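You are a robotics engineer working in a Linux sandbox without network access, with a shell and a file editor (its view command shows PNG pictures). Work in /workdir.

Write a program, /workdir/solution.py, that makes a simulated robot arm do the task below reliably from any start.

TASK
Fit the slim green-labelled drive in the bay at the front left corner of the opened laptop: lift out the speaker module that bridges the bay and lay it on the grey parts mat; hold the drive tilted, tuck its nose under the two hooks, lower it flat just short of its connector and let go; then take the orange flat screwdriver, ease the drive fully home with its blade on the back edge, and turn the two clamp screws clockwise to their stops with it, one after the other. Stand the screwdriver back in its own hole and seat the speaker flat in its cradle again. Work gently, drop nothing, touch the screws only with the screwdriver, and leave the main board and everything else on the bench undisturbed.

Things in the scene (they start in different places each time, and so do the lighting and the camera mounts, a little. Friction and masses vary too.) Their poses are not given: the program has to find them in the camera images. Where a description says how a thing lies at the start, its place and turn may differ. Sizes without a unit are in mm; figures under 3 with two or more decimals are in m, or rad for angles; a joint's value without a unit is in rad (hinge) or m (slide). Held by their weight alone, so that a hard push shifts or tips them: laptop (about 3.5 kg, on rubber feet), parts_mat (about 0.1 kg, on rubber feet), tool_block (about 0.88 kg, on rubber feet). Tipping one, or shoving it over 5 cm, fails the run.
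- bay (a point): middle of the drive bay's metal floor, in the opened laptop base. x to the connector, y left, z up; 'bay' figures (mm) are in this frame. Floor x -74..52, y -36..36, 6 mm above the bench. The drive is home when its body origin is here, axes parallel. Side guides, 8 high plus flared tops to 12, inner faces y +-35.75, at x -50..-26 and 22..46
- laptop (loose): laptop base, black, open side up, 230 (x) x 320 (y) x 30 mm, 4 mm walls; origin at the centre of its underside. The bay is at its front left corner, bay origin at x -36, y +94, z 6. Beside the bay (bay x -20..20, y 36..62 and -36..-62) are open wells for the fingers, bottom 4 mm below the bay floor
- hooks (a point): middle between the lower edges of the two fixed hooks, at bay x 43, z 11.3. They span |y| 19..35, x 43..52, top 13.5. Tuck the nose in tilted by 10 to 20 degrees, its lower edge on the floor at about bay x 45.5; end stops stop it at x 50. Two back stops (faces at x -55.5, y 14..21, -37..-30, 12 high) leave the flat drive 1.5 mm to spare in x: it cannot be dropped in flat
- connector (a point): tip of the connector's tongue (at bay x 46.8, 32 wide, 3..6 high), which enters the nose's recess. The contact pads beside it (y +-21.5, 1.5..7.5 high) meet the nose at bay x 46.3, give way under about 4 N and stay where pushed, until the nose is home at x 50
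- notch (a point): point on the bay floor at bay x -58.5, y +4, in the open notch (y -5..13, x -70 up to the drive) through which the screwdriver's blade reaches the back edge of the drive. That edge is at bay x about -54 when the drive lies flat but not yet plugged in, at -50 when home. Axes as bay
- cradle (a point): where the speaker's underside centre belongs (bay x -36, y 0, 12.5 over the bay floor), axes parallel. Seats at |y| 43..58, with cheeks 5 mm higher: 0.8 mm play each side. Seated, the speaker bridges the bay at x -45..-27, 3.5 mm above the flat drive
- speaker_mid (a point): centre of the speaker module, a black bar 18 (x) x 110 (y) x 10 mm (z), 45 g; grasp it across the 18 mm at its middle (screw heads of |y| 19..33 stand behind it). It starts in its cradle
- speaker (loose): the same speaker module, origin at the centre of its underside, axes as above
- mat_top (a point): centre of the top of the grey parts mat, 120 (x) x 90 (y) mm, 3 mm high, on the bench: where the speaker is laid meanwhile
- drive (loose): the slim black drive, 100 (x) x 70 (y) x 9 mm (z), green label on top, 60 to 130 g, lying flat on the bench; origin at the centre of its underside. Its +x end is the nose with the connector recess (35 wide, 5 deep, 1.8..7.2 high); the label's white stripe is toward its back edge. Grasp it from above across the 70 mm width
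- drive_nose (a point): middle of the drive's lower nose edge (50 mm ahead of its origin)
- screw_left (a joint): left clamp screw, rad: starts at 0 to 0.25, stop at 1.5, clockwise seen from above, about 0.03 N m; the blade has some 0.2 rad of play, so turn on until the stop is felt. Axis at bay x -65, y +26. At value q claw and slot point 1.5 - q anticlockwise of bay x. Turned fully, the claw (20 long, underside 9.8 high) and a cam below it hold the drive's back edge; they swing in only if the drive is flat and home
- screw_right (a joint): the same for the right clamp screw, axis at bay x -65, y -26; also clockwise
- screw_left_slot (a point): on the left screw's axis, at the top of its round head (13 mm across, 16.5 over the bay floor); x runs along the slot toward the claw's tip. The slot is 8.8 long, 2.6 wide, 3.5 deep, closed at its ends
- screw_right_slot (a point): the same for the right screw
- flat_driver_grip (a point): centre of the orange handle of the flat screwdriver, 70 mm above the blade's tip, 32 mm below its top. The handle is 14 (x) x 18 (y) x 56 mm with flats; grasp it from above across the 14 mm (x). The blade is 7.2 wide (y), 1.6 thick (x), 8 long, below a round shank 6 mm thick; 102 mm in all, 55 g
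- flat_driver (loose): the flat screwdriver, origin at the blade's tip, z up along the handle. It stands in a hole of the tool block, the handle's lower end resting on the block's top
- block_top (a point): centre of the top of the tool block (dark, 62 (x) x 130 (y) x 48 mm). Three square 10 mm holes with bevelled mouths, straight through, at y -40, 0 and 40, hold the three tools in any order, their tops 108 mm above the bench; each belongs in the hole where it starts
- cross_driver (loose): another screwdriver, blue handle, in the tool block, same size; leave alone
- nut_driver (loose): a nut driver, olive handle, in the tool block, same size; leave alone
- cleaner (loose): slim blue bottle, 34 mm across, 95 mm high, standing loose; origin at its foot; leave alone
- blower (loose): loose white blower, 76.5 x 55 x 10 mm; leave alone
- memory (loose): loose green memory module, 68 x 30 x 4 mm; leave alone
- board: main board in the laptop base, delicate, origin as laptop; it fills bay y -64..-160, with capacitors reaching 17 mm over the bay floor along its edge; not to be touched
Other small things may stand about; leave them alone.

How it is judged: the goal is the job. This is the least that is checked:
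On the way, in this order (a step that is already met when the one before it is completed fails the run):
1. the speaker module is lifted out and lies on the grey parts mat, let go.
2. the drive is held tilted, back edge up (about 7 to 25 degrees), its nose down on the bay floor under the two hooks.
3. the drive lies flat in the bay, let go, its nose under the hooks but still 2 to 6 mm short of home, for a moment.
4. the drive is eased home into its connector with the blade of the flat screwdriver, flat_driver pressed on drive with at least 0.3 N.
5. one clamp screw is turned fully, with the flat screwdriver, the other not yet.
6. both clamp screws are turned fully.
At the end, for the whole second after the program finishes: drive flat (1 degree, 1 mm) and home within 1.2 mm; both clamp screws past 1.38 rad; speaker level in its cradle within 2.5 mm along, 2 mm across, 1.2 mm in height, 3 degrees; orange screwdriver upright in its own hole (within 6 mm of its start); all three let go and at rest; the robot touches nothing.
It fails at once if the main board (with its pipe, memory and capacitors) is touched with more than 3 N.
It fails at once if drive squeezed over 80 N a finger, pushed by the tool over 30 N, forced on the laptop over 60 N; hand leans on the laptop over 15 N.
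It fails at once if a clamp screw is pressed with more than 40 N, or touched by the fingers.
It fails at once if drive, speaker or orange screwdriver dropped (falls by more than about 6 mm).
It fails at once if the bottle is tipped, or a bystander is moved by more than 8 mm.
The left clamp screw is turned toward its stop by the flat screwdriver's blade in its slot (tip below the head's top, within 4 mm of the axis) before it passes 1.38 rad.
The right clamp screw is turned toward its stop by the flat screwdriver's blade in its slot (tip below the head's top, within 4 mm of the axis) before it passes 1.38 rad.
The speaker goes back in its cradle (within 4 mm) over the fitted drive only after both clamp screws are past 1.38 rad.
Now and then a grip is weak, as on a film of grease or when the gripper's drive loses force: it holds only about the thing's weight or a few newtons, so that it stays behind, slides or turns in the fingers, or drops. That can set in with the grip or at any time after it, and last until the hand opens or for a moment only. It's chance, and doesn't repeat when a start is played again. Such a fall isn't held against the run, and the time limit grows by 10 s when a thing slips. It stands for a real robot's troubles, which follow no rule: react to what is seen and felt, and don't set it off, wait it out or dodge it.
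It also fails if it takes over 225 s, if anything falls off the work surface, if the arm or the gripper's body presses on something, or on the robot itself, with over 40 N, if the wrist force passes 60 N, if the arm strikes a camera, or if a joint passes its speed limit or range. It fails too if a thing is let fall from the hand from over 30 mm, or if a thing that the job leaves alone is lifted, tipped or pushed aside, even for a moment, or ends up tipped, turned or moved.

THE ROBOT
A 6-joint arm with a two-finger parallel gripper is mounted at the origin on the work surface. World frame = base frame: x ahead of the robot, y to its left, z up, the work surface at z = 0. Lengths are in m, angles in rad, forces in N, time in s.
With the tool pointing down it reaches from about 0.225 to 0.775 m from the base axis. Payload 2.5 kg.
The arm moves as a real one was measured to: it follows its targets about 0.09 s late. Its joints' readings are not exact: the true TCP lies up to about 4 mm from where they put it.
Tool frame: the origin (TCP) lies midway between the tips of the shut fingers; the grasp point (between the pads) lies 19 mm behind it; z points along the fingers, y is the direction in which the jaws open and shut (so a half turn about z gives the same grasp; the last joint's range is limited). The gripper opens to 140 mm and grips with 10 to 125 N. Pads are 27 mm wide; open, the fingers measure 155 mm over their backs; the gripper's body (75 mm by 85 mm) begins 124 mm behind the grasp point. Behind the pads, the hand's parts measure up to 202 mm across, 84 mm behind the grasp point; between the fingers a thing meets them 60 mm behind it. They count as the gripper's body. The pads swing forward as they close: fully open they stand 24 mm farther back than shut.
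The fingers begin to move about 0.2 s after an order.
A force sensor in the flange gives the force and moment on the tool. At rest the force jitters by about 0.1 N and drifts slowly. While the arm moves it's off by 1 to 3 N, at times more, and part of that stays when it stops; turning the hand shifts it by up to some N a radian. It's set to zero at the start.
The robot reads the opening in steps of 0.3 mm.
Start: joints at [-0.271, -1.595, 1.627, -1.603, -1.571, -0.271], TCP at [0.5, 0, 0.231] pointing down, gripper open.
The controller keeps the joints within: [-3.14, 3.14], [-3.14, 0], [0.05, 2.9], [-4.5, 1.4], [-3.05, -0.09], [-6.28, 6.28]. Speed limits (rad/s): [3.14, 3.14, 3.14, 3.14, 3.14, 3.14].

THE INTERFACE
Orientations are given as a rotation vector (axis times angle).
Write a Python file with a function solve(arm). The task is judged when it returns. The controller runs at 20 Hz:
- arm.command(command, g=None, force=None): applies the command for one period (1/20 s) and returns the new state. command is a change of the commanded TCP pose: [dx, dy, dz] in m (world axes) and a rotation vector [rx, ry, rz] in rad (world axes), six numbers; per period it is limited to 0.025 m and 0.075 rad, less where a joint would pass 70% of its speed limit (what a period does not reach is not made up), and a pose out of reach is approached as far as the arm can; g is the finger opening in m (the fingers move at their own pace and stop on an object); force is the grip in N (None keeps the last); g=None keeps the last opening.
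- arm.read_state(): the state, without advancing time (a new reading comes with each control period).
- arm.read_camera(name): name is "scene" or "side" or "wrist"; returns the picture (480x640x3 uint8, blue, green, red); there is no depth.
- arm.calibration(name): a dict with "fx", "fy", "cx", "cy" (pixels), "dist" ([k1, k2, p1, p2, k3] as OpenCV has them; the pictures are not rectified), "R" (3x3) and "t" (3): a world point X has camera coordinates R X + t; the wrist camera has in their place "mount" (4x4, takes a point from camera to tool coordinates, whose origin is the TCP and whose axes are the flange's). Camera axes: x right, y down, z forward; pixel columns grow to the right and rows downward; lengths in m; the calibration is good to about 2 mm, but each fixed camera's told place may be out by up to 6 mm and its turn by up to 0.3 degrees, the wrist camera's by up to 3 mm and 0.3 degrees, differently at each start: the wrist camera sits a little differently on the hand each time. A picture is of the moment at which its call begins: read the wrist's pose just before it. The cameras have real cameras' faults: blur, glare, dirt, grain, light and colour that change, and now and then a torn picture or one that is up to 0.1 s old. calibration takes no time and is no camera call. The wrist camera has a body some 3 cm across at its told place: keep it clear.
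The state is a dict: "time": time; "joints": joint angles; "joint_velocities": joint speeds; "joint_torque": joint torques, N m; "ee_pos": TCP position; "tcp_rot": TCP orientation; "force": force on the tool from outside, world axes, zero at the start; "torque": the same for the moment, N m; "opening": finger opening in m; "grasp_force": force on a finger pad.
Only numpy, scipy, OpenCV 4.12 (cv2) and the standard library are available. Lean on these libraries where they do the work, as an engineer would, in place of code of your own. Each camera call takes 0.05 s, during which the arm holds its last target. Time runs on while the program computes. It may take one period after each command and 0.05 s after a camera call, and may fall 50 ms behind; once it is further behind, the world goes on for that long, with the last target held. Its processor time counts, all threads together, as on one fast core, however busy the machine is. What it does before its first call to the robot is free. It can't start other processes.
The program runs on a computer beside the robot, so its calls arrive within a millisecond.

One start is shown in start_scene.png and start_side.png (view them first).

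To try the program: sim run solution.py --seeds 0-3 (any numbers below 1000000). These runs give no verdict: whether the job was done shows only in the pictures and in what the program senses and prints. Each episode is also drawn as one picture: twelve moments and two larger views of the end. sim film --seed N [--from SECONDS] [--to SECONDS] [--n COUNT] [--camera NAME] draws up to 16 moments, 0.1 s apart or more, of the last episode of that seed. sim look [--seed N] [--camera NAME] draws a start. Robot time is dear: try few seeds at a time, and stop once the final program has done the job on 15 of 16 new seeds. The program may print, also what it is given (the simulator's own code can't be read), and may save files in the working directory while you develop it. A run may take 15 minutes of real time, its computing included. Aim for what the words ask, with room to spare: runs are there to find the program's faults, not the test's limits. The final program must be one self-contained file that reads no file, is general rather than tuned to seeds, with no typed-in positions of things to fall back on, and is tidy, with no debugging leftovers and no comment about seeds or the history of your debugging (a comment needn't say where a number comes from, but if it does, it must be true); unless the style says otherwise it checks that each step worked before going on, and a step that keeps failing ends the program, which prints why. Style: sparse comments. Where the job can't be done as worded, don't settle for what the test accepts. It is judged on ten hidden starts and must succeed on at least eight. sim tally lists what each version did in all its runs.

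View /workdir/start_scene.png

View /workdir/start_side.png

```bash
cd /workdir; ls -la; sim --help; sim run --help; sim look --help; sim film --help; nproc; python3 -V; python3 -c "import scipy, cv2, numpy; print(scipy.__version__, cv2.__version__, numpy.__version__)"; pip list 2>/dev/null
```

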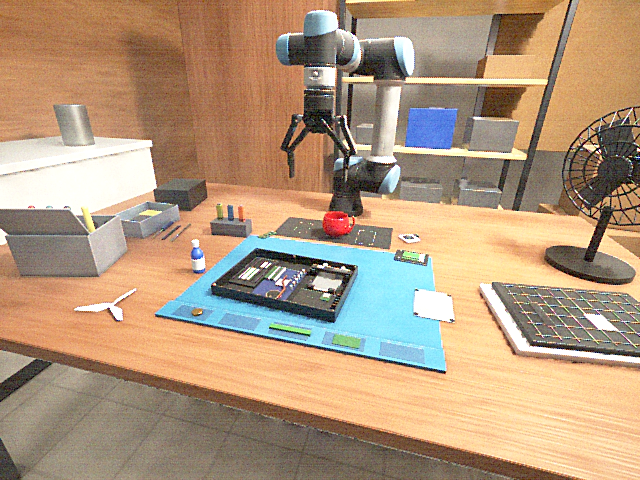

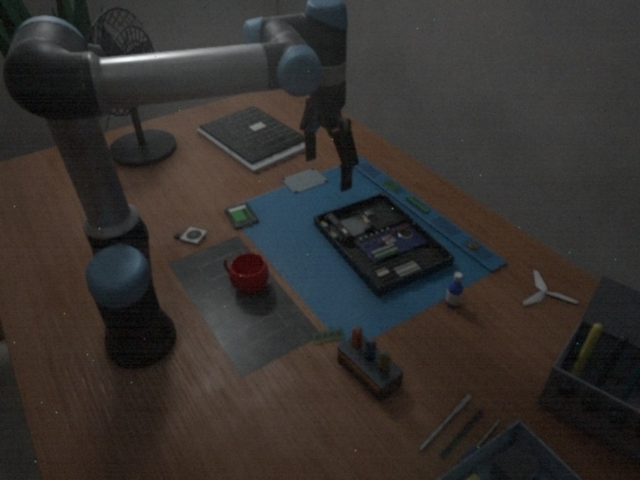

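```text
total 984
drwxr-xr-x  3 agent agent   4096 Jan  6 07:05 .
drwxr-xr-x 23 root  root    4096 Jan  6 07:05 ..
drwxr-xr-x  2 agent agent   4096 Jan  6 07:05 pics
-rw-r--r--  1 agent agent 627332 Jan  1  1970 start_scene.png
-rw-r--r--  1 agent agent 363234 Jan  1  1970 start_side.png
usage: sim [-h] {run,look,film,tally} ...

positional arguments:
  {run,look,film,tally}

options:
  -h, --help            show this help message and exit
usage: sim run [-h] [--seeds SEEDS] [--film] program

positional arguments:
  program

options:
  -h, --help     show this help message and exit
  --seeds SEEDS
  --film
usage: sim look [-h] [--seed SEED] [--camera CAMERA]

options:
  -h, --help       show this help message and exit
  --seed SEED
  --camera CAMERA
usage: sim film [-h] [--seed SEED] [--from START] [--to STOP] [--n N]
                [--camera CAMERA]

options:
  -h, --help       show this help message and exit
  --seed SEED
  --from START
  --to STOP
  --n N
  --camera CAMERA
4
Python 3.13.15
1.16.1 4.12.0 2.3.5
```

```bash
cd /workdir; for s in 0 1 2 3; do for c in scene side wrist; do sim look --seed $s --camera $c; done; done; ls pics; sim tally
```

```text
picture: /workdir/pics/look_1.png
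picture: /workdir/pics/look_2.png
picture: /workdir/pics/look_3.png
picture: /workdir/pics/look_4.png
picture: /workdir/pics/look_5.png
picture: /workdir/pics/look_6.png
picture: /workdir/pics/look_7.png
picture: /workdir/pics/look_8.png
picture: /workdir/pics/look_9.png
picture: /workdir/pics/look_10.png
picture: /workdir/pics/look_11.png
picture: /workdir/pics/look_12.png
look_1.png
look_10.png
look_11.png
look_12.png
look_2.png
look_3.png
look_4.png
look_5.png
look_6.png
look_7.png
look_8.png
look_9.png
no runs yet
```

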